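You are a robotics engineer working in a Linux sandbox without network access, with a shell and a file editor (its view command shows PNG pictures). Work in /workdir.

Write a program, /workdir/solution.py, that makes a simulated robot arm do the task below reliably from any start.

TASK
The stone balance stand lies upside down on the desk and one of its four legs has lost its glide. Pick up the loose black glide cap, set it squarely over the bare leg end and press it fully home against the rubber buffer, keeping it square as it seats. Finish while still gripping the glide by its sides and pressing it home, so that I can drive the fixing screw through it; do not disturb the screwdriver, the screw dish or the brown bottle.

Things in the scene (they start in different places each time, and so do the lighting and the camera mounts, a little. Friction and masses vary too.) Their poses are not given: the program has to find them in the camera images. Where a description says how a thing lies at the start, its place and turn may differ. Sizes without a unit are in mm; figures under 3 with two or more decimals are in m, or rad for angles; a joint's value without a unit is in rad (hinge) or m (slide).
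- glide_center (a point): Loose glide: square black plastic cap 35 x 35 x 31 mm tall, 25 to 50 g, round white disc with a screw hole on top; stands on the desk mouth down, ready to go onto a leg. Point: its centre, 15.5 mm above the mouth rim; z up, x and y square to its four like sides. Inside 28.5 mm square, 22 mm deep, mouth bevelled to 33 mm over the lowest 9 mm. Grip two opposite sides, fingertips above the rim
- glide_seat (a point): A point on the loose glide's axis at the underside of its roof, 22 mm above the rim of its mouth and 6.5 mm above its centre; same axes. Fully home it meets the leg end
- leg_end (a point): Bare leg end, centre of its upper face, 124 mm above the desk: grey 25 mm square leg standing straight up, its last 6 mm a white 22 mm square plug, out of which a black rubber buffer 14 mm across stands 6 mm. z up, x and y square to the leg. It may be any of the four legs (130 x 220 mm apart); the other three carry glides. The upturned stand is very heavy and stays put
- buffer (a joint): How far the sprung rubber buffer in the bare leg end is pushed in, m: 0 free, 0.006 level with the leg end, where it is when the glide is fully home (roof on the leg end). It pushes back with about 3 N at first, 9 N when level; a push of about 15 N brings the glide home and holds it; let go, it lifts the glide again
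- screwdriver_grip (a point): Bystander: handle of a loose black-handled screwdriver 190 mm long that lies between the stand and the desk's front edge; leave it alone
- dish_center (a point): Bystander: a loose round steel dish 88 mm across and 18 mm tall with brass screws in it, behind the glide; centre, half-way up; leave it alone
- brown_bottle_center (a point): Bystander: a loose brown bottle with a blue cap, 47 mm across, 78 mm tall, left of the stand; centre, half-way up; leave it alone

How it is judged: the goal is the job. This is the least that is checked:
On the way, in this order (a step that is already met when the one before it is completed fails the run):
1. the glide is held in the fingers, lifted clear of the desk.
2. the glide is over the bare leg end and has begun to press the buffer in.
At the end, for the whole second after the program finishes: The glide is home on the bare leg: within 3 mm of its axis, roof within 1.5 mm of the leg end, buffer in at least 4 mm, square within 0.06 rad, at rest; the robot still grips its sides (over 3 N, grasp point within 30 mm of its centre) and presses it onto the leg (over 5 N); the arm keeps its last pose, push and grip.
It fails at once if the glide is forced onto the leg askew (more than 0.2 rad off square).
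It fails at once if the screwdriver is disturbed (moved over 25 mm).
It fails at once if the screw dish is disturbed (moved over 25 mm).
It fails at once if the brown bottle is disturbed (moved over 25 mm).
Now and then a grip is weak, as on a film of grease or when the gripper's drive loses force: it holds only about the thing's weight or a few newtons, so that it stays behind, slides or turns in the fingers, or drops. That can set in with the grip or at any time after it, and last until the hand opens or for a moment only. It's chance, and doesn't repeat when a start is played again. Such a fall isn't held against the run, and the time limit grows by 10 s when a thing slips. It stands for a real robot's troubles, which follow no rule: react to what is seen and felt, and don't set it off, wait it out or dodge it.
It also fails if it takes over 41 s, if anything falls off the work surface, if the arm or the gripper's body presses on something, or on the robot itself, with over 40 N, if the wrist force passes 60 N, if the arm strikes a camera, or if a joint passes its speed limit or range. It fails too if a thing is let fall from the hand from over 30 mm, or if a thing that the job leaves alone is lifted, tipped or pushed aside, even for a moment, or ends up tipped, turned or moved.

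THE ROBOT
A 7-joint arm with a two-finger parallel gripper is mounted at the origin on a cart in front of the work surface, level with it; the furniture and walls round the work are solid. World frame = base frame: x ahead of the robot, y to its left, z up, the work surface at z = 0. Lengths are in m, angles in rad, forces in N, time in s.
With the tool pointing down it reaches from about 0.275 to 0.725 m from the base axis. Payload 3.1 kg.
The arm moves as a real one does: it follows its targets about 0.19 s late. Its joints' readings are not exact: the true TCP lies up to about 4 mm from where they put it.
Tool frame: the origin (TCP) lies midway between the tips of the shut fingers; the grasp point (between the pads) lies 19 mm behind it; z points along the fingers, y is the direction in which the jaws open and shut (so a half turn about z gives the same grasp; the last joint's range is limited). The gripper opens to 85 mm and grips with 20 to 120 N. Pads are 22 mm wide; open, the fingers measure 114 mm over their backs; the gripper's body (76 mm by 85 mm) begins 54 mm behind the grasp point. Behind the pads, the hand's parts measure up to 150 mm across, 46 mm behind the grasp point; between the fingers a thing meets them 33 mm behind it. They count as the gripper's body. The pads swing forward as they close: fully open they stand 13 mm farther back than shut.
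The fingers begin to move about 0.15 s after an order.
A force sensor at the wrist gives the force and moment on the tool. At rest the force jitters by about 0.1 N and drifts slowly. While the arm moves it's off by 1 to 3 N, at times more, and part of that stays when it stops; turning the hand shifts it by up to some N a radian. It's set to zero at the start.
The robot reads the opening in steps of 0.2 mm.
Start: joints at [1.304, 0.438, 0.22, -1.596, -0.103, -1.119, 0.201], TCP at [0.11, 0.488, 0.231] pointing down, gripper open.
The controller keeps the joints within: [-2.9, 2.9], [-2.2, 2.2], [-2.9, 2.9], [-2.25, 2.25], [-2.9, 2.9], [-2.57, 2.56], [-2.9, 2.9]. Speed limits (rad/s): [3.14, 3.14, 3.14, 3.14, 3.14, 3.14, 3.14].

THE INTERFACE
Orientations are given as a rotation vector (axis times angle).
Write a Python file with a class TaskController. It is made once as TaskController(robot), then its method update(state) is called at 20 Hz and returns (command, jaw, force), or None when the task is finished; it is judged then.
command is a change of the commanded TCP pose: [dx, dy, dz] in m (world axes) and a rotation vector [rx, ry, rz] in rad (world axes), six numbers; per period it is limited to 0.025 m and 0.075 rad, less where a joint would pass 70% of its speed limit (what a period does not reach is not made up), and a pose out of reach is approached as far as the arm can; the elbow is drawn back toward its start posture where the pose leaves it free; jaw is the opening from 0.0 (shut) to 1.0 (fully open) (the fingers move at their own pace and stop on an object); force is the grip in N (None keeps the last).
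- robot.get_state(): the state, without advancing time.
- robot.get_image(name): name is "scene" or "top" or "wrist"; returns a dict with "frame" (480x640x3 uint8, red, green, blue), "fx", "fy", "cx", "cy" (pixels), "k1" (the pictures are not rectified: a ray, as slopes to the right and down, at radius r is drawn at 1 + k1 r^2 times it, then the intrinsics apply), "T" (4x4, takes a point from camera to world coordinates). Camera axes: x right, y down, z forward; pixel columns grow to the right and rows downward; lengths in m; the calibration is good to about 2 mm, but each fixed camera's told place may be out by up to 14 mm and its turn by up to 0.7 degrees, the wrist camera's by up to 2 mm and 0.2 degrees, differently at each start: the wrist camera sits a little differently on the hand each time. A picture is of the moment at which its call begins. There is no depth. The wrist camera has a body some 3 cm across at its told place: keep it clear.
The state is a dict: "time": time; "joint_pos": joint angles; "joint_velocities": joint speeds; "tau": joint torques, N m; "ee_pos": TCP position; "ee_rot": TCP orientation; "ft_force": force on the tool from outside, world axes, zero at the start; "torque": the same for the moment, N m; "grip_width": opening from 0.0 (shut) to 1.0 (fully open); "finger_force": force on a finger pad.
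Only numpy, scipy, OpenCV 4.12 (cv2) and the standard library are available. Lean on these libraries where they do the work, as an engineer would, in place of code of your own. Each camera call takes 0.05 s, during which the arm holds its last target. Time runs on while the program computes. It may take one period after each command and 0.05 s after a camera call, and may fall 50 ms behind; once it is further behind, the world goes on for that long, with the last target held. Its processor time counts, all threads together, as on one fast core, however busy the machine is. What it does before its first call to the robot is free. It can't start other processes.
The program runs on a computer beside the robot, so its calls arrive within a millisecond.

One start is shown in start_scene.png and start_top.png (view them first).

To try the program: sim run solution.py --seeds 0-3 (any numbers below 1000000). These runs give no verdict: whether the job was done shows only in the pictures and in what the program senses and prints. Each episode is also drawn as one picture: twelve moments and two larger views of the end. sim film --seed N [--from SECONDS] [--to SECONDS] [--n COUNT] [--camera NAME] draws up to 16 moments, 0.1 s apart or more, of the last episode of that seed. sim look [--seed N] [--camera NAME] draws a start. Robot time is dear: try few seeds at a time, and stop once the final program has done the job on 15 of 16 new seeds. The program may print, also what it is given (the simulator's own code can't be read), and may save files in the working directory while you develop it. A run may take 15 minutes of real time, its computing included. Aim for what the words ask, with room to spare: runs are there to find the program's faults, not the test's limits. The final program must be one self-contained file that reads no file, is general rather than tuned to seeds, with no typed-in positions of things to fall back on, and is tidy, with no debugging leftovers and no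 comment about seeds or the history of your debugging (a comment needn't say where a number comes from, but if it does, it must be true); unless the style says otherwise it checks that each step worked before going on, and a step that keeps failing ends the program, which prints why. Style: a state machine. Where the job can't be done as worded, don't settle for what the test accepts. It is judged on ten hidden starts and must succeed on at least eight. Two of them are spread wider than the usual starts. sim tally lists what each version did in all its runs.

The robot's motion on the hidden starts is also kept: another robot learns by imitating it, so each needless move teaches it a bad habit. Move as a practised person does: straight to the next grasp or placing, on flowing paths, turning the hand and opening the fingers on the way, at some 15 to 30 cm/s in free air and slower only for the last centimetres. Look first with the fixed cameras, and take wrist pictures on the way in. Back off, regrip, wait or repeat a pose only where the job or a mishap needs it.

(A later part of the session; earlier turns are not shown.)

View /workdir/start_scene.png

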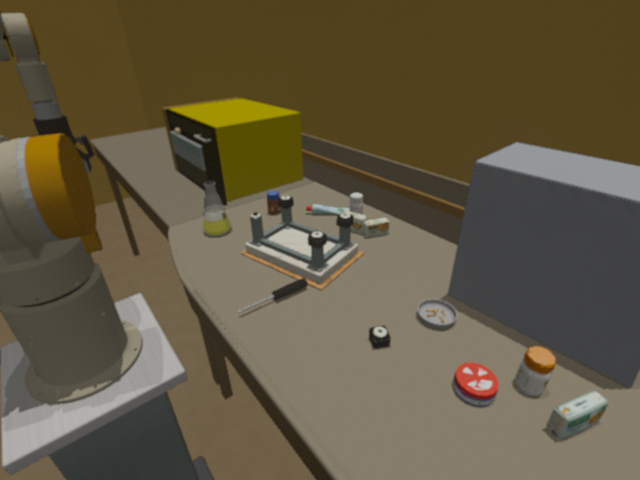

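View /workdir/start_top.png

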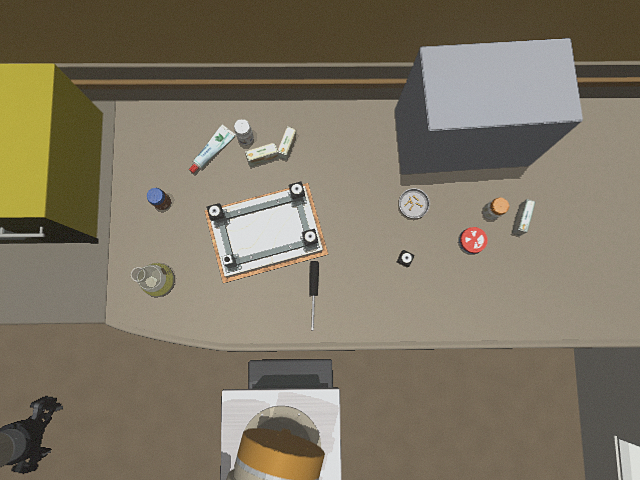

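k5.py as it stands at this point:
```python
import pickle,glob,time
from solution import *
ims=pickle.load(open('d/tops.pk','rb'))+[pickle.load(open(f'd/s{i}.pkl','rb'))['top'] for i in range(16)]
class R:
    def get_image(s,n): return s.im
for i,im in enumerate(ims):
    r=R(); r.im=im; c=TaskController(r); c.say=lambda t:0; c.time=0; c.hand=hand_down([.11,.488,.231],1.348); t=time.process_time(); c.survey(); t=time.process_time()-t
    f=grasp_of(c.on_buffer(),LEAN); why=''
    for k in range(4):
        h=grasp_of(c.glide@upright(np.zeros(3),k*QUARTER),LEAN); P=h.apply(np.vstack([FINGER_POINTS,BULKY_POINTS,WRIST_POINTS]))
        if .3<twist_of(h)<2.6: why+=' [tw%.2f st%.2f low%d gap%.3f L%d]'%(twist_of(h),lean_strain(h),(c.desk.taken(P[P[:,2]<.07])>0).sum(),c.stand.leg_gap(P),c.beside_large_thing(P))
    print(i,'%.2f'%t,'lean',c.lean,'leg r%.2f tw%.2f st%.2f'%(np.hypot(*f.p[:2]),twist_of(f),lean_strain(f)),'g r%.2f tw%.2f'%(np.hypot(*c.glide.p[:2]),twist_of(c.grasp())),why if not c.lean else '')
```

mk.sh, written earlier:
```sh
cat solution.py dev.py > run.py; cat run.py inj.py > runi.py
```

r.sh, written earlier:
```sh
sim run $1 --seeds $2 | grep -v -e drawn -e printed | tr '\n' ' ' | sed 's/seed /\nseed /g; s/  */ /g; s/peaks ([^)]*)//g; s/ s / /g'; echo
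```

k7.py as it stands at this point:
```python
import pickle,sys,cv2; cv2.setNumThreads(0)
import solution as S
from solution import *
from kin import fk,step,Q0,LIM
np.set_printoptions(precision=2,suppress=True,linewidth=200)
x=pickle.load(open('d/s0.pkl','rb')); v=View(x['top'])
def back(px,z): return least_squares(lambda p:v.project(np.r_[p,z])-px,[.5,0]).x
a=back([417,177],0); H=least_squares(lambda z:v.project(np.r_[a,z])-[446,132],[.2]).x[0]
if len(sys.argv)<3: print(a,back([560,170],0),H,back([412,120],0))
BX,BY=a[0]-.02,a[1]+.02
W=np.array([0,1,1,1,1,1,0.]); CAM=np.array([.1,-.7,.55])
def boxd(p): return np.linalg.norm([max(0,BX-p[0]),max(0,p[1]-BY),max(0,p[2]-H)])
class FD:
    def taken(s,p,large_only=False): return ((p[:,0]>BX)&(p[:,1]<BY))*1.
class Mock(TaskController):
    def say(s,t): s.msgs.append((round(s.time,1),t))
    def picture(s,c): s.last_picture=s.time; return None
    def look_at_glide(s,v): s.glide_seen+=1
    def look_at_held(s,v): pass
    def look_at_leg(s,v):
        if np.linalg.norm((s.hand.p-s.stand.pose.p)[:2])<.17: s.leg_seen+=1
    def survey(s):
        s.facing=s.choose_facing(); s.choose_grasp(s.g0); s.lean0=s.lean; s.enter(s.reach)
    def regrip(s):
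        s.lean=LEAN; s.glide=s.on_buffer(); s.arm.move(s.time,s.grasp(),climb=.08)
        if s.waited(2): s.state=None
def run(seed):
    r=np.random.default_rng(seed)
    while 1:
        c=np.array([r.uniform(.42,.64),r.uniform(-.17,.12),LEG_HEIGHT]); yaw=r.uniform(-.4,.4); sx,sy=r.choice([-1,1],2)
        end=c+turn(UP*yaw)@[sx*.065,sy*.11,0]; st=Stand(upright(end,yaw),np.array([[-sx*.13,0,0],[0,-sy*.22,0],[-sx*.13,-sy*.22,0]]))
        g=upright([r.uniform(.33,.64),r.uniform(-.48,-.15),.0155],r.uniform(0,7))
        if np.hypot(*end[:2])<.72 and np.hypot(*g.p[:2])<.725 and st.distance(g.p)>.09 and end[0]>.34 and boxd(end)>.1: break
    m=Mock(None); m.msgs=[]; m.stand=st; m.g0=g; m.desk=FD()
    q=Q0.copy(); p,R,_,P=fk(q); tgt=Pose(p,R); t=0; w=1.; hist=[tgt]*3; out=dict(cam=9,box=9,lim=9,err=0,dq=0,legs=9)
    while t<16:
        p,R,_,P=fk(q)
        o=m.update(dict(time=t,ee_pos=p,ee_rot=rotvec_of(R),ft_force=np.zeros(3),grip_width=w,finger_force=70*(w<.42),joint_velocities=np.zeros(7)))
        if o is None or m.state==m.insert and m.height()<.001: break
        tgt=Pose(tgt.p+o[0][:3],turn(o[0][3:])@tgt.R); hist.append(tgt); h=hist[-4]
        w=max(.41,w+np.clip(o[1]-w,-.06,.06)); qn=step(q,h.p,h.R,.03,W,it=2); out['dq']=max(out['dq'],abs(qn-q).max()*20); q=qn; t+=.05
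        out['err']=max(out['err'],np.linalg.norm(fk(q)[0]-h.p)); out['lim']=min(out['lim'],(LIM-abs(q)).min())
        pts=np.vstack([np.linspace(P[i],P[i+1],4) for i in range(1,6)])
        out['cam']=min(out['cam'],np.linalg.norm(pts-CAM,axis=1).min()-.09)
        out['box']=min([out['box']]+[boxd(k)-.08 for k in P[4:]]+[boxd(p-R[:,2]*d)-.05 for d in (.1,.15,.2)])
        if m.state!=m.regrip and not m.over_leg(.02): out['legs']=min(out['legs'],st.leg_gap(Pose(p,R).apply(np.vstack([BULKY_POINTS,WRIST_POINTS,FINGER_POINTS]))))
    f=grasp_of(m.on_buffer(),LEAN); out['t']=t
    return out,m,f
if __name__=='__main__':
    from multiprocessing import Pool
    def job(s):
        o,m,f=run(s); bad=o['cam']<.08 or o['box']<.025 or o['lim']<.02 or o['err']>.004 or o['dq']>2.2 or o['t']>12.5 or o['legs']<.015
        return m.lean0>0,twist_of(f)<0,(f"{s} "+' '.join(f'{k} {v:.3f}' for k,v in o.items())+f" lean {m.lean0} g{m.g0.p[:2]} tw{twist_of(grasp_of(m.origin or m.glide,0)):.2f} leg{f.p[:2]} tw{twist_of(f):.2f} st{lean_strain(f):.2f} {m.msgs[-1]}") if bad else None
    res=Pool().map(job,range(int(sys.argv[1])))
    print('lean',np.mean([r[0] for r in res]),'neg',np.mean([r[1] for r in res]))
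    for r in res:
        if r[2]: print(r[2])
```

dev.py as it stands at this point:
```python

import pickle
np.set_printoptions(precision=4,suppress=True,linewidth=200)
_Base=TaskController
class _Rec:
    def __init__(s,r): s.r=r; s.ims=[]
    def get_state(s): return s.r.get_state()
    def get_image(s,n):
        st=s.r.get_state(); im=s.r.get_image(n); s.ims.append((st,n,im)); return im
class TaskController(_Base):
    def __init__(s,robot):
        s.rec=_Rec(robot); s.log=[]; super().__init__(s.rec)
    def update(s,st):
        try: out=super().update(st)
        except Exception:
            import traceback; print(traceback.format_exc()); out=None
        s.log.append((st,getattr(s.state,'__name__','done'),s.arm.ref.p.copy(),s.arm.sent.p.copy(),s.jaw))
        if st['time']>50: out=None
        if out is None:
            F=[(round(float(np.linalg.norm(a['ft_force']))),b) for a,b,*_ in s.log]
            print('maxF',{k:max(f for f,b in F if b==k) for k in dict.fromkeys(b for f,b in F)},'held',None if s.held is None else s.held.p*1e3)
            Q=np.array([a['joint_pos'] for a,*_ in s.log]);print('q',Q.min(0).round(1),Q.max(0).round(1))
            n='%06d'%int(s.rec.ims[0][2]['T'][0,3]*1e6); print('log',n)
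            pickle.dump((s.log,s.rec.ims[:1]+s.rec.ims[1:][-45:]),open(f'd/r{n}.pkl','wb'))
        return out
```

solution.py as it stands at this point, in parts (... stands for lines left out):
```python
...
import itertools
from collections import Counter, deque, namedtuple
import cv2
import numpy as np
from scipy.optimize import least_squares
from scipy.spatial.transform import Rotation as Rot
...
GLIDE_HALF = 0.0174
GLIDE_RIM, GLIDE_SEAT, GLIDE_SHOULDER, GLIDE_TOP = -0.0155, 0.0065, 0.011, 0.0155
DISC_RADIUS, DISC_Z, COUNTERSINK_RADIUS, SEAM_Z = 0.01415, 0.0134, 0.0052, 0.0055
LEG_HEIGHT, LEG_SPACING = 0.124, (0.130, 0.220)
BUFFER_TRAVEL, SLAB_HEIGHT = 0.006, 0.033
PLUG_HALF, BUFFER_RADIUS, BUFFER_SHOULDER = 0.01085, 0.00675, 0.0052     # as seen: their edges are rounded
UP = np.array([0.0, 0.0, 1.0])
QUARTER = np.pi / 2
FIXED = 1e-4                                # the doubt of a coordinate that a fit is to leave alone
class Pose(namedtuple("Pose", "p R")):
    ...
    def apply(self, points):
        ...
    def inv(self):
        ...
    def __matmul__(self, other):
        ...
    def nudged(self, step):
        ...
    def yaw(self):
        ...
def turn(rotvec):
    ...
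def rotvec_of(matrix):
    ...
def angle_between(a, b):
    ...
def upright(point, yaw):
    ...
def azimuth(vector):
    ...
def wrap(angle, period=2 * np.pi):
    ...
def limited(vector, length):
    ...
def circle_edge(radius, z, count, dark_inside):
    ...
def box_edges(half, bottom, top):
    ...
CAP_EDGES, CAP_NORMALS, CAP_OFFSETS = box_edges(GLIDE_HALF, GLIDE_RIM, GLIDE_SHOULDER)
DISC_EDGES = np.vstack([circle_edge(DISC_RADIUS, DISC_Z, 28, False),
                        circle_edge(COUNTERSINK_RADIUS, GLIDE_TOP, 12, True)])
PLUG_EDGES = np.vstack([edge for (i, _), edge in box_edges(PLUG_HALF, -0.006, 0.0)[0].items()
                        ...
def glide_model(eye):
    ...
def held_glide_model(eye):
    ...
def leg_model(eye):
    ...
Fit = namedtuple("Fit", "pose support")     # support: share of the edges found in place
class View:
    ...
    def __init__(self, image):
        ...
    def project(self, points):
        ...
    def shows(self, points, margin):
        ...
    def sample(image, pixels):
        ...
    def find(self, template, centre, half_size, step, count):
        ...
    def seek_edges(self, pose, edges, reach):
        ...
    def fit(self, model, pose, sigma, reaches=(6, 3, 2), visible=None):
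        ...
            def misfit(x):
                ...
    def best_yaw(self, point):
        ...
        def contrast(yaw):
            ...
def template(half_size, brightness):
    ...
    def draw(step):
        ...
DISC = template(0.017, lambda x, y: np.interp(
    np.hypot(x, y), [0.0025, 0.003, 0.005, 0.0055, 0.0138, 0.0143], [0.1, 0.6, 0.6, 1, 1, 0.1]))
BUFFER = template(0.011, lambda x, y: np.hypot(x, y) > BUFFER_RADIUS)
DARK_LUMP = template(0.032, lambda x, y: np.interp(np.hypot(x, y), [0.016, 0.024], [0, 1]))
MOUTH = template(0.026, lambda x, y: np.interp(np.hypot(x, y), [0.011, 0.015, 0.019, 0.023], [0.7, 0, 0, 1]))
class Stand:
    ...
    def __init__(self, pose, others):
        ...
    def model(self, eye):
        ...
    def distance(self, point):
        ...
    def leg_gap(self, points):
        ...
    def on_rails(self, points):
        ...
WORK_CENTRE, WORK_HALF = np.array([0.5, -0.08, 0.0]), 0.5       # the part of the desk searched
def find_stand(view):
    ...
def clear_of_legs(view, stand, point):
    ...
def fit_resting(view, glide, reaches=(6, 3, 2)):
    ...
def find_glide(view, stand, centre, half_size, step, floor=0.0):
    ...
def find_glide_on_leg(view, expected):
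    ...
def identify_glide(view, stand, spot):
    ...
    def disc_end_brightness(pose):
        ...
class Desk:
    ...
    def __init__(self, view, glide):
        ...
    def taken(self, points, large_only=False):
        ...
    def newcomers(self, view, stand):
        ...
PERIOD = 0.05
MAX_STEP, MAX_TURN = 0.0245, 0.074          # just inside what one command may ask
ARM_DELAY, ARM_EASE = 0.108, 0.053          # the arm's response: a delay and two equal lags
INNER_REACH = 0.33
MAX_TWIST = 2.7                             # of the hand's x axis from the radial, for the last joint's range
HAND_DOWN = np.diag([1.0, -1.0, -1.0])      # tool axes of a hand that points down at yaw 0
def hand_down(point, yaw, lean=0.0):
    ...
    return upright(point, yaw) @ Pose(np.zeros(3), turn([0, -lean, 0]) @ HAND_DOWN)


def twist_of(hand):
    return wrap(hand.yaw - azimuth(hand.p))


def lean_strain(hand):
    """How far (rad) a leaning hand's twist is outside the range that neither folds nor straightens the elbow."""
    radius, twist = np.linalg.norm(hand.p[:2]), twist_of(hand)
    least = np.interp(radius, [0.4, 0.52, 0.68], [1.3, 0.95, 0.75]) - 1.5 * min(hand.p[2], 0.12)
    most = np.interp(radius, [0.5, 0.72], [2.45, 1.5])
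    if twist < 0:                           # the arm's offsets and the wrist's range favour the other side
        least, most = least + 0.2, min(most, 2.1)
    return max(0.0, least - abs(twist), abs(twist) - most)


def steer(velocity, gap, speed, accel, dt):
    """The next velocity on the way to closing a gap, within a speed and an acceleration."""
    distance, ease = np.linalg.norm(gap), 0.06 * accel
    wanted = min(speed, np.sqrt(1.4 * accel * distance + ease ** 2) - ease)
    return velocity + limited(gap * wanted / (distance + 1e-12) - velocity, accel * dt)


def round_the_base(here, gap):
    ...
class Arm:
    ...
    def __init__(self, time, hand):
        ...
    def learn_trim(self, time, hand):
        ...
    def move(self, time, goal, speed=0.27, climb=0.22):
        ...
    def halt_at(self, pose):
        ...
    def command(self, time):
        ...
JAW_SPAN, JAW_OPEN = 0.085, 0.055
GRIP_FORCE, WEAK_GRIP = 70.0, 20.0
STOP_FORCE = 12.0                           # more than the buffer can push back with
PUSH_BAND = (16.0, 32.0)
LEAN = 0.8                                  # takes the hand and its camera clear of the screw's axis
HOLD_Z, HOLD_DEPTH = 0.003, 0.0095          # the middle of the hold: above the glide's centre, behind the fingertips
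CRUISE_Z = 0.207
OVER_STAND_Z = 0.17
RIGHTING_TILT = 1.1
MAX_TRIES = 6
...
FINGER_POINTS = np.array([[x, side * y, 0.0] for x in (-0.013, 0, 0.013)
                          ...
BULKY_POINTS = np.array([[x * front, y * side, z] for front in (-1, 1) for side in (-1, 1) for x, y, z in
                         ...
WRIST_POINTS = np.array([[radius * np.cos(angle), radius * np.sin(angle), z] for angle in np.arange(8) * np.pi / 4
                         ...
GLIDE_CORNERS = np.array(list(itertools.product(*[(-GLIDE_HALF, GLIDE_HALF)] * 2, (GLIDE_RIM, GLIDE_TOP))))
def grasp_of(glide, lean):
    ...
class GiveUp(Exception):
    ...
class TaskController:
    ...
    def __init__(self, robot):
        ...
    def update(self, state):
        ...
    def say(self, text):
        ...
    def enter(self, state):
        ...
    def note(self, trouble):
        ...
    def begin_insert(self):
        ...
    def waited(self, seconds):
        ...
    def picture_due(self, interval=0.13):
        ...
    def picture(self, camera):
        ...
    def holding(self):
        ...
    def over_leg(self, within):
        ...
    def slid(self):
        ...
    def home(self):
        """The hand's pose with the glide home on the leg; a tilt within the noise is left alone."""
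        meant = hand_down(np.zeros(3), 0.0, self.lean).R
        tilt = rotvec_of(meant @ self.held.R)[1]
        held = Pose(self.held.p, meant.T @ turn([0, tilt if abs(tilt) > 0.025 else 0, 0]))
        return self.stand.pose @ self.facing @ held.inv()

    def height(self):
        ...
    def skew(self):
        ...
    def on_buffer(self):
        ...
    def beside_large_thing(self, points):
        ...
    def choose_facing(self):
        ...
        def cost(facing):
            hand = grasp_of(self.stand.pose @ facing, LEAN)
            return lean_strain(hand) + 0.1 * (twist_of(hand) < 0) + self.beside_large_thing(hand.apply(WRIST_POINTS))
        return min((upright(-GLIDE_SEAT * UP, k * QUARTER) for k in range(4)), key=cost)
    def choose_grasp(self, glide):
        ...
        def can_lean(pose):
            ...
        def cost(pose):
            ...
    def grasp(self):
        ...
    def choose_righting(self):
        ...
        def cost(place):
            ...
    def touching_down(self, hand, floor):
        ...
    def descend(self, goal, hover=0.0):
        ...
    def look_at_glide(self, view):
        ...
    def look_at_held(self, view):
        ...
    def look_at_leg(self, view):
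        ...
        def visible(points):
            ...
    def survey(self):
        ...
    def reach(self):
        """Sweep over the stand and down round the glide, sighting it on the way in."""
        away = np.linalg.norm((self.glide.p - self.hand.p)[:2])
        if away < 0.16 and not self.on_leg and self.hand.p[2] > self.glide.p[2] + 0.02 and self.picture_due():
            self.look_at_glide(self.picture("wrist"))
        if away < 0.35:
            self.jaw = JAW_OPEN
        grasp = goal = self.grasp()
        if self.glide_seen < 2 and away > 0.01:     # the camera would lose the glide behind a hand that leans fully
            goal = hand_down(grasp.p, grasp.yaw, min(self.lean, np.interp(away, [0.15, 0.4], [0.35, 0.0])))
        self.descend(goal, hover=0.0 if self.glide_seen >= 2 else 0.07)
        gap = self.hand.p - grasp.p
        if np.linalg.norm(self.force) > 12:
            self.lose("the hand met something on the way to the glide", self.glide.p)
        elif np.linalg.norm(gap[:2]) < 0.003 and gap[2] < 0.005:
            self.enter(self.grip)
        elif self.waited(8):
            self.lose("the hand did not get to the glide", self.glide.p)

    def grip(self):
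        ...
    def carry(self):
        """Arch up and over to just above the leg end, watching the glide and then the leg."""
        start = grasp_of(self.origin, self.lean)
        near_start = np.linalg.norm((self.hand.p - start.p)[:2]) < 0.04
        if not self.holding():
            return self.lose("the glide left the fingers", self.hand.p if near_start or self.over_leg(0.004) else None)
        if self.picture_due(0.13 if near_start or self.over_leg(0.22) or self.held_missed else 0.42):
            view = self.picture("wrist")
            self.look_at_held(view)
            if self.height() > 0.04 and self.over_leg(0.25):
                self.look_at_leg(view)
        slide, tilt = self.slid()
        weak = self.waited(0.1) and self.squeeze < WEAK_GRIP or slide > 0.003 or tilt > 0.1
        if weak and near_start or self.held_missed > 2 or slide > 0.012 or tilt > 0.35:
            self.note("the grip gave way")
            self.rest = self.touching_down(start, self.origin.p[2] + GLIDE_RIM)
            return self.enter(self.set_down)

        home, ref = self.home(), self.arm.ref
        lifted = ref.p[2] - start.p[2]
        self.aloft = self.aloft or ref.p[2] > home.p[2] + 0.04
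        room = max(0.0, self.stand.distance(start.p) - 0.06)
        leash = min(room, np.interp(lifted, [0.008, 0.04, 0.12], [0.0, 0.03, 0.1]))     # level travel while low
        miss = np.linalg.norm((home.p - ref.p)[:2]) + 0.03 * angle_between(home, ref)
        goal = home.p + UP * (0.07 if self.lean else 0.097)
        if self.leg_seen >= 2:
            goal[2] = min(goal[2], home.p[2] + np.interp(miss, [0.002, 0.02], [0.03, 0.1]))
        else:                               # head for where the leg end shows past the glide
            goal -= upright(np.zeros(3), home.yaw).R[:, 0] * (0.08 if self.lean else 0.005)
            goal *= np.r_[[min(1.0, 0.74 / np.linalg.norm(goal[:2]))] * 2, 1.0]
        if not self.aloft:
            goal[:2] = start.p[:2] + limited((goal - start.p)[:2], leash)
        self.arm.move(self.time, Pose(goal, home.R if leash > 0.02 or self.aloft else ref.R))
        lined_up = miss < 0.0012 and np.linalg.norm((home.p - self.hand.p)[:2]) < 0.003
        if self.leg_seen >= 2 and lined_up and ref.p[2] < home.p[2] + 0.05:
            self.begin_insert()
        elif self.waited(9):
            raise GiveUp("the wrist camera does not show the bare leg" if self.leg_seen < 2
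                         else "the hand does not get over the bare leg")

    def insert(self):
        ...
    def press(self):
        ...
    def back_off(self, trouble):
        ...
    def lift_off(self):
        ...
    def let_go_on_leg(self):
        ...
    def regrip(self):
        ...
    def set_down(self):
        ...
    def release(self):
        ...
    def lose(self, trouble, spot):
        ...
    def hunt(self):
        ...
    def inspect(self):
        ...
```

```bash
cd /workdir && python3 - <<'E'
s=open('solution.py').read()
def rep(a,b):
    global s
    assert s.count(a)==1,(s.count(a),a)
    s=s.replace(a,b)
a=s.index('def lean_strain');b=s.index('def steer(')
s=s[:a]+'''def lean_twists(point):
    """The range of twist in which a leaning hand at this point neither folds nor straightens the elbow."""
    radius = np.linalg.norm(point[:2])
    return (np.interp(radius, [0.4, 0.52, 0.68], [1.3, 0.95, 0.75]) - 1.5 * min(point[2], 0.12),
            np.interp(radius, [0.5, 0.72], [2.45, 1.5]))


def lean_strain(hand):
    """How far a leaning hand's twist is outside its range."""
    (least, most), twist = lean_twists(hand.p), twist_of(hand)
    if twist < 0:                           # the arm's offsets and the wrist's range favour the other side
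        least, most = least + 0.2, min(most, 2.1)
    return max(0.0, least - abs(twist), abs(twist) - most)


'''+s[b:]
rep('''        self.arm.move(self.time, Pose(goal, home.R if leash > 0.02 or self.aloft else ref.R))
''','''        aim = home.R if leash > 0.02 or self.aloft else ref.R
        if self.lean:                       # turn no sooner than the arm can reach round
            spare = lean_twists(ref.p)[1] + lean_strain(home) - twist_of(Pose(ref.p, aim))
            aim = turn(UP * min(0.0, spare)) @ aim
        self.arm.move(self.time, Pose(goal, aim))
''')
open('solution.py','w').write(s)
s=open('k7.py').read()
rep("out['legs']=min(out['legs'],st.leg_gap(Pose(p,R).apply(np.vstack([BULKY_POINTS,WRIST_POINTS,FINGER_POINTS]))))","""
            gp=st.leg_gap(Pose(p,R).apply(np.vstack([BULKY_POINTS,WRIST_POINTS,FINGER_POINTS*[1,.8,1]])))
            if gp<out['legs']: out['legs']=gp; m.where=(m.state.__name__,p,p-end)""")
rep("{m.msgs[-1]}","{m.msgs[-1][1][:12]} {m.where if o['legs']<.012 else ''}")
rep("o['legs']<.015","o['legs']<.012"); rep("o['dq']>2.2","o['dq']>2.5")
open('k7.py','w').write(s)
E
OMP_NUM_THREADS=1 OPENBLAS_NUM_THREADS=1 timeout 400 python3 k7.py 400
```

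```text
[ 0.76 -0.35] [ 0.77 -0.76] 0.3377083860518569 [ 0.93 -0.35]
lean 0.805 neg 0.07
148 cam 0.549 box 0.127 lim 0.192 err 0.000 dq 1.945 legs 0.004 t 10.700 lean 0.0 g[ 0.64 -0.15] tw0.88 leg[0.39 0.12] tw1.40 st0.00 regrip ('carry', array([ 0.63, -0.14,  0.08]), array([ 0.23, -0.25, -0.05]))
168 cam 0.236 box 0.192 lim 0.246 err 0.000 dq 1.414 legs 0.010 t 9.900 lean 0.8 g[ 0.52 -0.37] tw1.27 leg[ 0.39 -0.06] tw1.98 st0.00 insert ('carry', array([ 0.51, -0.34,  0.08]), array([ 0.12, -0.28, -0.05]))
203 cam 0.268 box 0.022 lim 0.227 err 0.000 dq 1.579 legs 0.046 t 8.600 lean 0.8 g[ 0.37 -0.24] tw1.79 leg[ 0.61 -0.04] tw1.95 st0.00 insert 
235 cam 0.314 box 0.043 lim 0.249 err 0.000 dq 0.933 legs 0.012 t 10.200 lean 0.0 g[ 0.61 -0.36] tw1.68 leg[ 0.56 -0.27] tw1.67 st0.00 regrip ('carry', array([ 0.59, -0.33,  0.13]), array([ 0.03, -0.06,  0.01]))
```

```bash
cd /workdir && sed -i 's/self.stand.distance(start.p) - 0.06)/self.stand.distance(start.p) - 0.08)/' solution.py && python3 - <<'E'
s=open('dev.py').read()
s=s.replace("s.arm.sent.p.copy(),s.jaw))","s.arm.sent.p.copy(),s.jaw)); s.ex.append((st['time'],getattr(s.state,'__name__','done'),s.lean,s.held and tuple(s.held),s.held_missed,s.stand and (s.stand.pose.p.copy(),s.stand.pose.yaw),s.leg_seen,s.yielded.copy(),s.force.copy()))")
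s=s.replace("s.log=[];","s.log=[]; s.ex=[];").replace("print('log',n)","print('log',n); pickle.dump(s.ex,open(f'd/e{n}.pk','wb'))")
open('dev.py','w').write(s)
E
cat > k8.py <<'E'
import pickle,sys
from solution import *
np.set_printoptions(precision=1,suppress=True,linewidth=200)
for n in sys.argv[1:]:
    ex=pickle.load(open(f'd/e{n}.pk','rb')); last=None; print(n)
    for t,st,lean,held,miss,stand,seen,y,F in ex:
        if held is None: continue
        key=(held[0].tobytes(),stand[0].tobytes(),miss)
        if key!=last: print('%.2f'%t,st[:4],lean,'held',held[0]*1e3,rotvec_of(hand_down(np.zeros(3),0,lean).R@held[1])*1e3,miss,'leg',(stand[0]-ex[-1][5][0])*1e3,'%.3f'%(stand[1]-ex[-1][5][1]),seen,y[:2]*1e3,F)
        last=key
E
sh mk.sh; sh r.sh run.py 0,1,4,5
```

```text

seed 0: ran (13.37 s, 0.07 of it while the program computed) : {'wrist_N': 19.39, 'joint_speed': 0.35} 0.05 reach 4.88 grip 5.27 carry 7.62 insert 8.38 regrip 10.28 grip 10.68 insert 11.68 press 12.08 home: push 17.9 N, grip 73 N, 0.012 rad off square, -0.6 mm from the height seen maxF {'reach': 3, 'grip': 1, 'carry': 16, 'insert': 10, 'regrip': 4, 'press': 20, 'done': 19} held [-3.1972 0.5594 -4.9017] q [-0.8 0.2 -0.1 -2. -0.3 -1.3 -2.2] [ 1.3 1.1 0.5 -1.1 0.3 -0.7 0.2] log 345380 
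seed 1: ran (11.32 s, 0.07 of it while the program computed) : {'wrist_N': 19.8, 'joint_speed': 0.32} 0.05 reach 5.27 grip 5.67 carry 8.37 insert 9.62 press 10.02 home: push 18.6 N, grip 73 N, 0.016 rad off square, +1.2 mm from the height seen maxF {'reach': 5, 'grip': 2, 'carry': 15, 'insert': 9, 'press': 20, 'done': 19} held [-2.1592 -1.4067 -2.3027] q [-1.2 0.2 -0.2 -2. -0.1 -1.8 -2.1] [ 1.3 1.4 0.9 -0.6 0.2 -0.9 0.2] log 335262 
seed 4: ran (10.69 s, 0.14 of it while the program computed) : {'wrist_N': 22.54, 'joint_speed': 0.39} 0.05 reach 4.67 grip 5.07 carry 7.57 insert 8.77 press 9.32 home: push 21.8 N, grip 73 N, 0.022 rad off square, +1.1 mm from the height seen maxF {'reach': 4, 'grip': 2, 'carry': 5, 'insert': 9, 'press': 22, 'done': 22} held [-3.4392 -0.0789 -5.2112] q [-1.3 0.2 -0.2 -2. -0.1 -1.7 -2. ] [ 1.3 1.1 1. -0.8 0.6 -0.7 0.5] log 339093 
seed 5: ran (11.5 s) : {'wrist_N': 19.77, 'joint_speed': 0.36} 0.05 reach 4.90 grip 5.30 carry 7.75 insert 9.10 press 10.20 home: push 17.5 N, grip 72 N, 0.018 rad off square, +0.1 mm from the height seen maxF {'reach': 4, 'grip': 1, 'carry': 8, 'insert': 10, 'press': 19, 'done': 19} held [-3.0988 0.3668 -5.8343] q [-1.3 0.2 -0.2 -2. -0.1 -1.5 -2. ] [ 1.3 1.1 0.8 -1.2 0.5 -0.7 0.5] log 316025 4 run
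```

```bash
cd /workdir && python3 k8.py 345380 335262 339093 316025
```

```text
345380
5.22 carr 0.0 held [-0.2  0.4 -8.1] [ 0.2  9.9 -0.1] 0 leg [9.6 4.1 2.5] -0.005 0 [0. 0.] [ 0.5  1.4 11.1]
5.42 carr 0.0 held [-0.3  0.4 -7.7] [ 0.3 11.7  2.2] 0 leg [9.6 4.1 2.5] -0.005 0 [0. 0.] [-0.6  0.9 10.2]
5.62 carr 0.0 held [-0.2  0.4 -7.7] [ 0.5 12.6  2.7] 0 leg [9.6 4.1 2.5] -0.005 0 [0. 0.] [-1.1  1.  -2. ]
5.83 carr 0.0 held [-0.3  0.4 -7.7] [ 0.6 12.2  3.5] 0 leg [9.6 4.1 2.5] -0.005 0 [0. 0.] [ 0.8 -1.  -0.9]
6.03 carr 0.0 held [-0.3  0.4 -7.7] [ 0.7 11.2  3.1] 0 leg [9.6 4.1 2.5] -0.005 0 [0. 0.] [ 0.   0.6 -0.4]
6.47 carr 0.0 held [-0.3  0.5 -7.8] [ 0.7 12.1  3.3] 0 leg [9.6 4.1 2.5] -0.005 0 [0. 0.] [-0.6 -0.   0.6]
6.67 carr 0.0 held [-0.3  0.5 -7.8] [ 0.7 12.4  3.7] 0 leg [9.6 4.1 2.5] -0.005 0 [0. 0.] [ 0.6 -1.9  0.1]
6.88 carr 0.0 held [-0.2  0.5 -7.9] [ 0.7 13.8  2.3] 0 leg [ 1.7 -1.3  1.7] 0.003 2 [0. 0.] [ 0.5 -1.7  1.1]
7.08 carr 0.0 held [-0.2  0.5 -7.9] [ 0.7 13.   1.8] 0 leg [ 1.7 -1.2  1.8] 0.001 2 [0. 0.] [-0.2 -0.3  0.2]
7.28 carr 0.0 held [-0.2  0.5 -7.9] [ 0.8 13.   1.8] 0 leg [ 1.7 -1.1  2.1] 0.001 2 [0. 0.] [-0.5 -0.4 -0.9]
7.47 carr 0.0 held [-0.2  0.4 -7.9] [ 0.8 13.3  0.6] 0 leg [ 1.6 -0.9  2.3] 0.000 2 [0. 0.] [-0.4  0.9  0.2]
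7.67 inse 0.0 held [-0.2  0.5 -7.9] [ 0.8 12.8 -0.1] 0 leg [ 1.6 -0.9  2.3] 0.000 2 [0. 0.] [-0.6  0.5  0.1]
7.88 inse 0.0 held [-0.3  0.5 -7.9] [ 0.8 12.7  0.6] 0 leg [ 1.6 -0.9  2.3] 0.000 2 [0. 0.] [1.  0.6 1.2]
8.07 inse 0.0 held [-0.2  0.4 -7.9] [ 0.9 13.2 -0.2] 0 leg [ 1.6 -0.9  2.3] 0.000 2 [0. 0.] [0.4 0.5 0.1]
8.28 inse 0.0 held [-0.2  0.4 -7.9] [ 0.9 13.9  0.9] 0 leg [ 1.6 -0.9  2.3] 0.000 2 [0. 0.] [ 0.7 -0.2  0.3]
9.57 regr 0.8 held [-0.2  0.4 -7.9] [   0.5 -786.1    1.2] 0 leg [ 0.7 -0.6  1.2] 0.000 2 [0. 0.] [ 0.8 -0.6 -0.2]
9.78 regr 0.8 held [-0.2  0.4 -7.9] [   0.5 -786.1    1.2] 0 leg [ 0.3 -0.3  0.6] 0.000 2 [0. 0.] [ 0.3 -0.1  0.6]
9.97 regr 0.8 held [-0.2  0.4 -7.9] [   0.5 -786.1    1.2] 0 leg [ 0.1 -0.2  0.2] 0.000 2 [0. 0.] [-0.7  0.1  0.4]
10.18 regr 0.8 held [-0.2  0.4 -7.9] [   0.5 -786.1    1.2] 0 leg [0. 0. 0.] 0.000 2 [0. 0.] [0.2 0.1 0.5]
10.62 inse 0.8 held [-3.3  0.5 -5. ] [ 0.  17.7  1.7] 0 leg [0. 0. 0.] 0.000 2 [0. 0.] [ 0.3 -0.6  0.7]
10.82 inse 0.8 held [-3.3  0.5 -4.8] [ 0.  15.5  3.5] 0 leg [0. 0. 0.] 0.000 2 [0. 0.] [ 0.  -0.7 -0.1]
11.03 inse 0.8 held [-3.3  0.6 -4.8] [ 0.1 14.5  4.4] 0 leg [0. 0. 0.] 0.000 2 [0. 0.] [ 2.7 -0.9  3.8]
12.03 done 0.8 held [-3.2  0.6 -4.9] [ 0.1 14.   3.8] 0 leg [0. 0. 0.] 0.000 2 [0. 0.] [ 2.  -3.9 17.9]
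335262
5.62 carr 0.8 held [-2.2 -1.4 -2.6] [ 0.1 17.1 -3.4] 0 leg [-7.8 19.3  2.6] 0.001 0 [0. 0.] [-0.6 -1.4  2.3]
5.82 carr 0.8 held [-2.2 -1.4 -2.3] [ 0.1 19.1 -4.8] 0 leg [-7.8 19.3  2.6] 0.001 0 [0. 0.] [ 0.1 -1.5  6.4]
6.02 carr 0.8 held [-2.3 -1.4 -2.1] [ 0.1 15.6 -8.2] 0 leg [-7.8 19.3  2.6] 0.001 0 [0. 0.] [-0.8  1.2 -3.4]
6.22 carr 0.8 held [-2.3 -1.4 -2.2] [ 0.1 17.  -5.6] 0 leg [-7.8 19.3  2.6] 0.001 0 [0. 0.] [-0.7  0.8 -0.8]
6.42 carr 0.8 held [-2.3 -1.4 -2.2] [ 0.1 16.6 -4.8] 0 leg [-7.8 19.3  2.6] 0.001 0 [0. 0.] [-0.7 -0.2 -1. ]
6.87 carr 0.8 held [-2.2 -1.3 -2.2] [ 0.1 15.9 -3.9] 0 leg [-7.8 19.3  2.6] 0.001 0 [0. 0.] [ 2.   1.1 -0.3]
7.07 carr 0.8 held [-2.3 -1.3 -2.2] [ 0.1 17.1 -5.1] 0 leg [-0.2  0.3  0.6] -0.003 1 [0. 0.] [ 0.8 -1.8 -0.7]
7.27 carr 0.8 held [-2.3 -1.3 -2.2] [ 0.2 15.8 -7.3] 0 leg [-0.1  0.2  0.4] 0.001 2 [0. 0.] [ 0.8 -1.7 -0.9]
7.47 carr 0.8 held [-2.2 -1.3 -2.3] [ 0.2 16.7 -7.4] 0 leg [-0.1  0.1  0. ] -0.000 2 [0. 0.] [ 1.4 -0.8  1. ]
7.67 carr 0.8 held [-2.2 -1.3 -2.3] [ 0.3 17.4 -7.7] 0 leg [0. 0. 0.] 0.000 2 [0. 0.] [ 0.4 -2.6 -2.2]
7.87 carr 0.8 held [-2.3 -1.3 -2.2] [ 0.3 15.7 -9.3] 0 leg [0. 0. 0.] 0.000 2 [0. 0.] [-0.4  0.4 -0.8]
8.07 carr 0.8 held [-2.2 -1.3 -2.2] [ 0.3 17.2 -8.6] 0 leg [0. 0. 0.] 0.000 2 [0. 0.] [-0.5  1.6  0.1]
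8.27 carr 0.8 held [-2.3 -1.3 -2.3] [ 0.3 17.4 -8. ] 0 leg [0. 0. 0.] 0.000 2 [0. 0.] [ 0.2 -0.2  0.7]
8.47 inse 0.8 held [-2.3 -1.3 -2.3] [ 0.4 18.1 -6.8] 0 leg [0. 0. 0.] 0.000 2 [0. 0.] [ 0.5 -0.  -1.2]
8.67 inse 0.8 held [-2.3 -1.3 -2.2] [ 0.4 16.1 -6.9] 0 leg [0. 0. 0.] 0.000 2 [0. 0.] [-0.4  0.   0.3]
8.87 inse 0.8 held [-2.3 -1.3 -2.2] [ 0.4 15.7 -7.1] 0 leg [0. 0. 0.] 0.000 2 [0. 0.] [-0.1 -0.8  0.5]
9.07 inse 0.8 held [-2.3 -1.3 -2.2] [ 0.4 16.3 -6. ] 0 leg [0. 0. 0.] 0.000 2 [0. 0.] [ 0.3 -0.1  0.2]
9.97 done 0.8 held [-2.2 -1.4 -2.3] [ 0.4 17.3 -6.5] 0 leg [0. 0. 0.] 0.000 2 [0. 0.] [-6.4  2.  18.6]
339093
5.02 carr 0.8 held [-3.4 -0.1 -5.7] [-0.  24.8  1.3] 0 leg [-11.6   2.7   2.3] -0.008 0 [0. 0.] [-1.4 -2.6  4.5]
5.22 carr 0.8 held [-3.4 -0.1 -5.4] [ 0.  21.   3.6] 0 leg [-11.6   2.7   2.3] -0.008 0 [0. 0.] [0.8 0.6 3.5]
5.42 carr 0.8 held [-3.4 -0.1 -5.4] [ 0.  22.6  4.8] 0 leg [-11.6   2.7   2.3] -0.008 0 [0. 0.] [-0.9  0.6 -3.8]
5.62 carr 0.8 held [-3.4 -0.1 -5.5] [ 0.  21.9  4.8] 0 leg [-11.6   2.7   2.3] -0.008 0 [0. 0.] [-0.9 -0.2 -1.8]
5.82 carr 0.8 held [-3.4 -0.1 -5.4] [ 0.  22.9  5.7] 0 leg [-11.6   2.7   2.3] -0.008 0 [0. 0.] [-2.3 -1.6 -0.7]
6.07 carr 0.8 held [-3.5 -0.1 -5.3] [ 0.1 22.9  6.1] 0 leg [-11.6   2.7   2.3] -0.008 0 [0. 0.] [-1.1  0.8 -1.9]
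6.27 carr 0.8 held [-3.5 -0.1 -5.2] [ 0.1 22.2  4.9] 0 leg [-0.2 -0.1  0.2] -0.006 1 [0. 0.] [-2.4 -2.3 -0.8]
6.47 carr 0.8 held [-3.5 -0.1 -5.2] [ 0.1 21.5  5.2] 0 leg [-0.1 -0.   0.1] 0.000 2 [0. 0.] [-1.4 -2.4 -1.2]
6.67 carr 0.8 held [-3.5 -0.1 -5.2] [ 0.1 21.9  6.8] 0 leg [-0.   0.1 -0. ] 0.000 2 [0. 0.] [-0.3 -2.2 -0. ]
6.87 carr 0.8 held [-3.5 -0.  -5.2] [ 0.1 21.4  5.2] 0 leg [0. 0. 0.] 0.000 2 [0. 0.] [ 0.3 -0.2 -0.4]
7.07 carr 0.8 held [-3.5 -0.  -5.2] [ 0.1 23.   4.8] 0 leg [0. 0. 0.] 0.000 2 [0. 0.] [-0.7 -0.9  0. ]
7.27 carr 0.8 held [-3.5 -0.  -5.2] [ 0.1 22.9  5.6] 0 leg [0. 0. 0.] 0.000 2 [0. 0.] [-0.1  0.3  1. ]
7.47 carr 0.8 held [-3.5 -0.  -5.2] [ 0.1 24.   7.5] 0 leg [0. 0. 0.] 0.000 2 [0. 0.] [0.3 0.2 1.4]
7.67 inse 0.8 held [-3.5 -0.1 -5.3] [ 0.2 24.6  7.9] 0 leg [0. 0. 0.] 0.000 2 [0. 0.] [ 0.7  0.7 -0.1]
7.87 inse 0.8 held [-3.4 -0.1 -5.3] [ 0.2 24.2  8.2] 0 leg [0. 0. 0.] 0.000 2 [0. 0.] [0.9 0.1 1. ]
8.07 inse 0.8 held [-3.5 -0.  -5.3] [ 0.2 24.5  8. ] 0 leg [0. 0. 0.] 0.000 2 [0. 0.] [-0.7 -0.8 -0.8]
8.27 inse 0.8 held [-3.5 -0.1 -5.3] [ 0.2 24.4  7.7] 0 leg [0. 0. 0.] 0.000 2 [0. 0.] [-0.4  0.2  0.1]
9.27 done 0.8 held [-3.4 -0.1 -5.2] [ 0.3 19.7  5. ] 0 leg [0. 0. 0.] 0.000 2 [0. 0.] [-3.  -3.3 21.8]
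316025
5.25 carr 0.8 held [-3.2  0.4 -6.2] [ 0.  24.2  1.1] 0 leg [-1.2 -0.5  1.2] -0.002 0 [0. 0.] [-3.4 -2.4  6.9]
5.45 carr 0.8 held [-3.2  0.4 -5.8] [ 0.1 20.4 -0.3] 0 leg [-1.2 -0.5  1.2] -0.002 0 [0. 0.] [ 2.1 -1.3  7.5]
5.65 carr 0.8 held [-3.3  0.4 -5.8] [ 0.2 21.2 -2.2] 0 leg [-1.2 -0.5  1.2] -0.002 0 [0. 0.] [-1.1  0.2 -3.6]
5.85 carr 0.8 held [-3.3  0.4 -5.9] [ 0.2 21.6 -2.7] 0 leg [-1.2 -0.5  1.2] -0.002 0 [0. 0.] [ 0.3 -1.   0.8]
6.05 carr 0.8 held [-3.2  0.4 -5.9] [ 0.3 21.1 -2.9] 0 leg [-1.2 -0.5  1.2] -0.002 0 [0. 0.] [-1.3 -1.2 -1.5]
6.25 carr 0.8 held [-3.3  0.4 -5.8] [ 0.3 20.4 -4.8] 0 leg [-1.2 -0.5  1.2] -0.002 0 [0. 0.] [-1.4 -0.2 -1. ]
6.45 carr 0.8 held [-3.3  0.4 -5.8] [ 0.4 20.  -2.3] 0 leg [ 0.7 -0.7  1.2] -0.005 1 [0. 0.] [-0.1 -2.6 -0.7]
6.65 carr 0.8 held [-3.3  0.4 -5.8] [ 0.4 20.7 -1.9] 0 leg [ 0.4 -0.3  0.7] -0.001 2 [0. 0.] [1.5 0.8 1.1]
6.85 carr 0.8 held [-3.3  0.4 -5.8] [ 0.5 21.6 -1.6] 0 leg [0.2 0.  0.2] -0.000 2 [0. 0.] [ 0.9 -0.5 -1.7]
7.05 carr 0.8 held [-3.2  0.4 -5.9] [ 0.6 20.5 -2.5] 0 leg [0. 0. 0.] 0.000 2 [0. 0.] [-0.4 -0.4 -0.4]
7.25 carr 0.8 held [-3.3  0.4 -5.7] [ 0.7 19.4 -2.4] 0 leg [0. 0. 0.] 0.000 2 [0. 0.] [ 0.2 -1.   1. ]
7.45 carr 0.8 held [-3.2  0.4 -5.8] [ 0.7 19.6 -2.3] 0 leg [0. 0. 0.] 0.000 2 [0. 0.] [-0.1 -0.9  0.5]
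7.65 carr 0.8 held [-3.3  0.4 -5.8] [ 0.8 21.2 -1.4] 0 leg [0. 0. 0.] 0.000 2 [0. 0.] [ 0.6 -0.7  1.4]
7.85 inse 0.8 held [-3.3  0.4 -5.8] [ 0.9 21.9 -1.3] 0 leg [0. 0. 0.] 0.000 2 [0. 0.] [ 0.2 -0.6 -0.8]
8.05 inse 0.8 held [-3.3  0.4 -5.8] [ 0.9 20.8 -0.2] 0 leg [0. 0. 0.] 0.000 2 [0. 0.] [0.9 0.1 0.5]
8.25 inse 0.8 held [-3.2  0.4 -5.8] [ 1.  21.   0.2] 0 leg [0. 0. 0.] 0.000 2 [0. 0.] [-0.2  0.5  0.4]
8.45 inse 0.8 held [-3.3  0.4 -5.8] [ 1.1 21.4  0.8] 0 leg [0. 0. 0.] 0.000 2 [0. 0.] [-0.1 -0.   0.2]
8.65 inse 0.8 held [-3.2  0.4 -5.9] [ 1.2 22.1 -2.1] 0 leg [0. 0. 0.] 0.000 2 [0. 0.] [-2.9  1.2  4.6]
10.15 done 0.8 held [-3.1  0.4 -5.8] [ 1.3 16.7 -1.5] 0 leg [0. 0. 0.] 0.000 2 [0. 0.] [-8.2  2.8 17.5]
```

```bash
cd /workdir && python3 - <<'E'
s=open('solution.py').read()
def rep(a,b):
    global s
    assert s.count(a)==1,(s.count(a),a)
    s=s.replace(a,b)
a=s.index('        grasp = goal = self.grasp()');b=s.index('        gap = self.hand.p - grasp.p\n        if np.linalg.norm(self.force) > 12')
s=s[:a]+'''        grasp, sighted = self.grasp(), self.glide_seen >= 2
        lean = self.lean * np.interp(lean_strain(self.arm.ref), [0.15, 0.7], [1.0, 0.0])
        if not sighted:                     # leaning fully would hide the glide behind the hand
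            lean = min(lean, 0.35)
        self.descend(hand_down(grasp.p, grasp.yaw, lean), hover=0.0 if sighted else 0.07)
'''+s[b:]
rep("abs(tilt) > 0.025","abs(tilt) > 0.033")
open('solution.py','w').write(s)
E
sed -i 's/yaw=r.uniform(-.4,.4)/yaw=r.uniform(-.8,.8)/; s/np.hypot(\*end\[:2\])<.72/np.hypot(*end[:2])<.735/' k7.py;  OMP_NUM_THREADS=1 OPENBLAS_NUM_THREADS=1 timeout 600 python3 k7.py 500
```

```text
[ 0.76 -0.35] [ 0.77 -0.76] 0.3377083860518569 [ 0.93 -0.35]
lean 0.816 neg 0.056
80 cam 0.442 box 0.125 lim 0.273 err 0.000 dq 1.519 legs 0.011 t 11.050 lean 0.0 g[ 0.51 -0.41] tw0.43 leg[ 0.61 -0.03] tw0.89 st0.00 regrip ('carry', array([ 0.52, -0.39,  0.08]), array([-0.09, -0.35, -0.05]))
92 cam 0.256 box 0.222 lim 0.165 err 0.000 dq 1.989 legs 0.006 t 8.050 lean 0.8 g[ 0.34 -0.2 ] tw2.34 leg[ 0.46 -0.23] tw1.80 st0.00 insert ('carry', array([ 0.36, -0.21,  0.09]), array([-0.11,  0.03, -0.04]))
276 cam 0.391 box 0.147 lim 0.275 err 0.233 dq 12.807 legs 0.067 t 11.050 lean 0.0 g[ 0.37 -0.37] tw-2.38 leg[ 0.69 -0.07] tw-1.78 st0.19 regrip 
347 cam 0.370 box 0.015 lim 0.344 err 0.000 dq 1.627 legs 0.038 t 8.650 lean 0.8 g[ 0.61 -0.2 ] tw1.22 leg[ 0.58 -0.07] tw2.07 st0.00 insert 
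438 cam 0.561 box 0.097 lim 0.382 err 0.000 dq 1.092 legs 0.000 t 10.750 lean 0.0 g[ 0.64 -0.19] tw0.87 leg[0.51 0.11] tw1.73 st0.00 regrip ('carry', array([ 0.63, -0.18,  0.06]), array([ 0.12, -0.28, -0.06]))
458 cam 0.328 box 0.046 lim 0.345 err 0.000 dq 1.244 legs 0.008 t 10.100 lean 0.0 g[ 0.63 -0.27] tw0.76 leg[ 0.54 -0.2 ] tw1.27 st0.00 regrip ('carry', array([ 0.62, -0.26,  0.08]), array([ 0.08, -0.05, -0.05]))
```

```bash
cd /workdir && python3 - <<'E'
s=open('solution.py').read()
def rep(a,b):
    global s
    assert s.count(a)==1,(s.count(a),a)
    s=s.replace(a,b)
rep("self.stand.distance(start.p) - 0.08)","self.stand.distance(start.p) - 0.11)")
rep('''            return lean_strain(hand) + 0.1 * (twist_of(hand) < 0) + self.beside_large_thing(hand.apply(WRIST_POINTS))
''','''            out_of_reach = max(0.0, abs(twist_of(hand)) - lean_twists(hand.p)[1] - 0.05)
            return (lean_strain(hand) + 5 * out_of_reach + 0.1 * (twist_of(hand) < 0)
                    + self.beside_large_thing(hand.apply(WRIST_POINTS)))
''')
open('solution.py','w').write(s)
E
OMP_NUM_THREADS=1 OPENBLAS_NUM_THREADS=1 timeout 900 python3 k7.py 900; python3 k5.py | head -30 | awk '{print $4, $7}' | tr '\n' ';'
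```

```text
[ 0.76 -0.35] [ 0.77 -0.76] 0.3377083860518569 [ 0.93 -0.35]
lean 0.8144444444444444 neg 0.06111111111111111
12 cam 0.413 box 0.195 lim 0.000 err 0.000 dq 1.133 legs 0.076 t 11.100 lean 0.0 g[ 0.44 -0.4 ] tw-2.42 leg[0.36 0.03] tw-2.16 st0.06 regrip 
347 cam 0.370 box 0.015 lim 0.344 err 0.000 dq 1.627 legs 0.044 t 8.650 lean 0.8 g[ 0.61 -0.2 ] tw1.22 leg[ 0.58 -0.07] tw2.07 st0.00 insert 
438 cam 0.560 box 0.097 lim 0.382 err 0.000 dq 1.099 legs 0.010 t 10.850 lean 0.0 g[ 0.64 -0.19] tw0.87 leg[0.51 0.11] tw1.73 st0.00 regrip ('reach', array([ 0.63, -0.19,  0.07]), array([ 0.13, -0.29, -0.05]))
522 cam 0.370 box 0.020 lim 0.162 err 0.000 dq 2.197 legs 0.074 t 10.350 lean 0.0 g[ 0.64 -0.33] tw0.45 leg[ 0.46 -0.1 ] tw0.99 st0.00 regrip 
534 cam 0.217 box 0.196 lim 0.000 err 0.193 dq 3.859 legs 0.000 t 10.700 lean 0.8 g[ 0.45 -0.43] tw0.79 leg[0.53 0.22] tw2.11 st0.00 insert ('carry', array([ 0.49, -0.01,  0.14]), array([-0.05, -0.23,  0.02]))
574 cam 0.313 box 0.281 lim 0.139 err 0.000 dq 2.601 legs 0.045 t 8.400 lean 0.8 g[ 0.47 -0.18] tw0.88 leg[0.42 0.02] tw0.98 st0.07 insert 
653 cam 0.393 box 0.155 lim 0.030 err 0.000 dq 2.685 legs 0.030 t 10.400 lean 0.0 g[ 0.54 -0.21] tw-0.28 leg[ 0.39 -0.04] tw1.03 st0.09 regrip 
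696 cam 0.324 box 0.230 lim 0.192 err 0.000 dq 1.554 legs 0.009 t 9.400 lean 0.0 g[ 0.35 -0.24] tw2.67 leg[ 0.45 -0.19] tw1.72 st0.00 regrip ('reach', array([ 0.35, -0.23,  0.07]), array([-0.1 , -0.03, -0.05]))
869 cam 0.278 box 0.079 lim 0.144 err 0.000 dq 2.524 legs 0.045 t 8.700 lean 0.8 g[ 0.35 -0.18] tw1.22 leg[0.58 0.03] tw1.82 st0.00 insert 
0.8 tw1.89;0.8 tw1.81;0.8 tw2.11;0.8 tw1.08;0.8 tw1.52;0.8 tw1.54;0.8 tw2.10;0.8 tw1.70;0.8 tw1.04;0.8 tw1.19;0.8 tw1.55;0.8 tw1.65;0.0 tw1.81;0.8 tw1.52;0.8 tw1.70;0.0 tw1.41;0.0 tw1.64;0.8 tw1.61;0.0 tw1.32;0.8 tw0.59;0.0 tw1.58;0.8 tw1.94;0.8 tw0.59;0.8 tw1.59;0.8 tw1.64;0.8 tw1.51;0.8 tw1.03;0.0 tw2.00;0.0 tw1.80;0.0 tw1.49;
```

```bash
cd /workdir && sed -i 's/0.1 \* (twist_of(hand) < 0)/0.2 * (twist_of(hand) < 0)/' solution.py && sed -i "s/        out\['err'\]=max/        if V and round(t*20)%3==0: print('%.2f'%t,m.state and m.state.__name__,m.arm.ref.p,'%.2f %.2f'%(twist_of(m.arm.ref),np.hypot(*m.arm.ref.p[:2])),q)\n&/; s/^def run(seed)/def run(seed,V=0)/" k7.py && python3 -c "
import k7; k7.run(534,1)" | tail -48
```

```text
3.60 reach [ 0.44 -0.35  0.16] 0.71 0.56 [-0.64  0.49 -0.02 -1.72  0.3  -0.72 -0.9 ]
3.75 reach [ 0.45 -0.38  0.13] 0.74 0.59 [-0.75  0.56  0.04 -1.67  0.32 -0.69 -0.97]
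3.90 reach [ 0.45 -0.41  0.11] 0.76 0.61 [-0.84  0.62  0.09 -1.62  0.32 -0.67 -1.03]
4.05 reach [ 0.46 -0.42  0.09] 0.77 0.62 [-0.98  0.66  0.2  -1.65  0.41 -0.59 -1.19]
4.20 reach [ 0.46 -0.43  0.07] 0.78 0.63 [-1.18  0.7   0.36 -1.71  0.56 -0.49 -1.44]
4.35 reach [ 0.46 -0.43  0.05] 0.78 0.63 [-1.35  0.75  0.49 -1.75  0.66 -0.42 -1.64]
4.50 reach [ 0.46 -0.43  0.03] 0.78 0.63 [-1.45  0.83  0.59 -1.77  0.72 -0.37 -1.77]
4.65 reach [ 0.46 -0.43  0.02] 0.78 0.63 [-1.51  0.89  0.64 -1.77  0.73 -0.34 -1.85]
4.80 reach [ 0.46 -0.43  0.01] 0.78 0.63 [-1.53  0.93  0.66 -1.77  0.73 -0.32 -1.88]
4.95 reach [ 0.46 -0.43  0.01] 0.78 0.63 [-1.54  0.94  0.67 -1.77  0.73 -0.31 -1.89]
5.10 grip [ 0.46 -0.43  0.01] 0.78 0.63 [-1.55  0.95  0.67 -1.77  0.73 -0.31 -1.9 ]
5.25 grip [ 0.46 -0.43  0.01] 0.78 0.63 [-1.55  0.95  0.68 -1.77  0.73 -0.31 -1.9 ]
5.40 carry [ 0.46 -0.43  0.02] 0.78 0.63 [-1.55  0.95  0.68 -1.77  0.73 -0.31 -1.9 ]
5.55 carry [ 0.46 -0.43  0.04] 0.78 0.63 [-1.55  0.94  0.68 -1.77  0.73 -0.31 -1.89]
5.70 carry [ 0.47 -0.41  0.08] 0.72 0.62 [-1.54  0.88  0.68 -1.79  0.74 -0.34 -1.86]
5.85 carry [ 0.47 -0.39  0.11] 0.59 0.61 [-1.55  0.78  0.7  -1.87  0.82 -0.3  -1.85]
6.00 carry [ 0.48 -0.37  0.14] 0.42 0.60 [-1.57  0.67  0.79 -2.    1.01 -0.18 -1.89]
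6.15 carry [ 0.48 -0.35  0.17] 0.31 0.59 [-1.76  0.6   1.14 -2.17  1.35  0.09 -2.04]
6.30 carry [ 0.49 -0.32  0.18] 0.25 0.58 [-1.84  0.55  1.44 -2.25  1.3   0.31 -1.76]
6.45 carry [ 0.5  -0.28  0.18] 0.24 0.57 [-1.82  0.43  1.52 -2.25  1.26  0.33 -1.55]
6.60 carry [ 0.5  -0.24  0.19] 0.30 0.56 [-1.84  0.36  1.6  -2.25  1.2   0.28 -1.43]
6.75 carry [ 0.51 -0.2   0.19] 0.39 0.55 [-1.9   0.33  1.71 -2.25  1.18  0.2  -1.43]
6.90 carry [ 0.52 -0.16  0.19] 0.48 0.55 [-1.82  0.34  1.56 -2.25  1.16  0.06 -1.58]
7.05 carry [ 0.53 -0.12  0.19] 0.57 0.54 [-1.56  0.39  1.21 -2.25  1.03 -0.09 -1.68]
7.20 carry [ 0.54 -0.08  0.19] 0.66 0.55 [-1.36  0.46  0.98 -2.25  0.92 -0.21 -1.73]
7.35 carry [ 0.55 -0.04  0.19] 0.76 0.55 [-1.24  0.47  0.9  -2.25  0.87 -0.34 -1.75]
7.50 carry [ 0.56 -0.    0.19] 0.85 0.56 [-1.16  0.48  0.89 -2.21  0.79 -0.43 -1.75]
7.65 carry [0.57 0.04 0.19] 0.94 0.57 [-1.06  0.5   0.89 -2.14  0.71 -0.51 -1.73]
7.80 carry [0.58 0.07 0.19] 1.04 0.58 [-0.97  0.53  0.89 -2.04  0.61 -0.6  -1.7 ]
7.95 carry [0.58 0.11 0.19] 1.15 0.59 [-0.88  0.58  0.9  -1.93  0.51 -0.7  -1.67]
8.10 carry [0.59 0.14 0.19] 1.27 0.61 [-0.79  0.64  0.91 -1.8   0.4  -0.82 -1.64]
8.25 carry [0.59 0.16 0.19] 1.39 0.61 [-0.72  0.71  0.94 -1.65  0.29 -0.96 -1.62]
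8.40 carry [0.57 0.19 0.19] 1.51 0.60 [-0.64  0.79  0.97 -1.51  0.2  -1.11 -1.63]
8.55 carry [0.55 0.21 0.19] 1.64 0.59 [-0.57  0.85  1.   -1.39  0.12 -1.25 -1.65]
8.70 carry [0.54 0.22 0.19] 1.78 0.58 [-0.51  0.9   1.03 -1.29  0.06 -1.39 -1.69]
8.85 carry [0.54 0.22 0.19] 1.90 0.58 [-0.44  0.96  1.07 -1.16 -0.02 -1.55 -1.74]
9.00 carry [0.53 0.22 0.18] 1.99 0.58 [-0.38  1.02  1.1  -1.03 -0.09 -1.7  -1.78]
9.15 carry [0.53 0.22 0.16] 2.06 0.58 [-0.32  1.08  1.12 -0.91 -0.15 -1.81 -1.84]
9.30 insert [0.53 0.22 0.15] 2.10 0.58 [-0.27  1.13  1.13 -0.84 -0.21 -1.88 -1.88]
9.45 insert [0.53 0.22 0.14] 2.11 0.58 [-0.24  1.16  1.12 -0.79 -0.23 -1.91 -1.91]
9.60 insert [0.53 0.22 0.13] 2.11 0.58 [-0.23  1.17  1.11 -0.77 -0.23 -1.91 -1.93]
9.75 insert [0.53 0.22 0.13] 2.11 0.58 [-0.22  1.18  1.09 -0.77 -0.23 -1.9  -1.95]
9.90 insert [0.53 0.22 0.12] 2.11 0.58 [-0.21  1.19  1.07 -0.76 -0.23 -1.9  -1.96]
10.05 insert [0.53 0.22 0.12] 2.11 0.58 [-0.2   1.2   1.06 -0.75 -0.22 -1.89 -1.97]
10.20 insert [0.53 0.22 0.12] 2.11 0.58 [-0.2   1.2   1.05 -0.74 -0.22 -1.89 -1.98]
10.35 insert [0.53 0.22 0.12] 2.11 0.58 [-0.19  1.2   1.04 -0.74 -0.22 -1.89 -1.98]
10.50 insert [0.53 0.22 0.12] 2.11 0.58 [-0.19  1.2   1.03 -0.73 -0.21 -1.89 -1.99]
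10.65 insert [0.53 0.22 0.11] 2.11 0.58 [-0.18  1.21  1.02 -0.73 -0.21 -1.89 -1.99]
```

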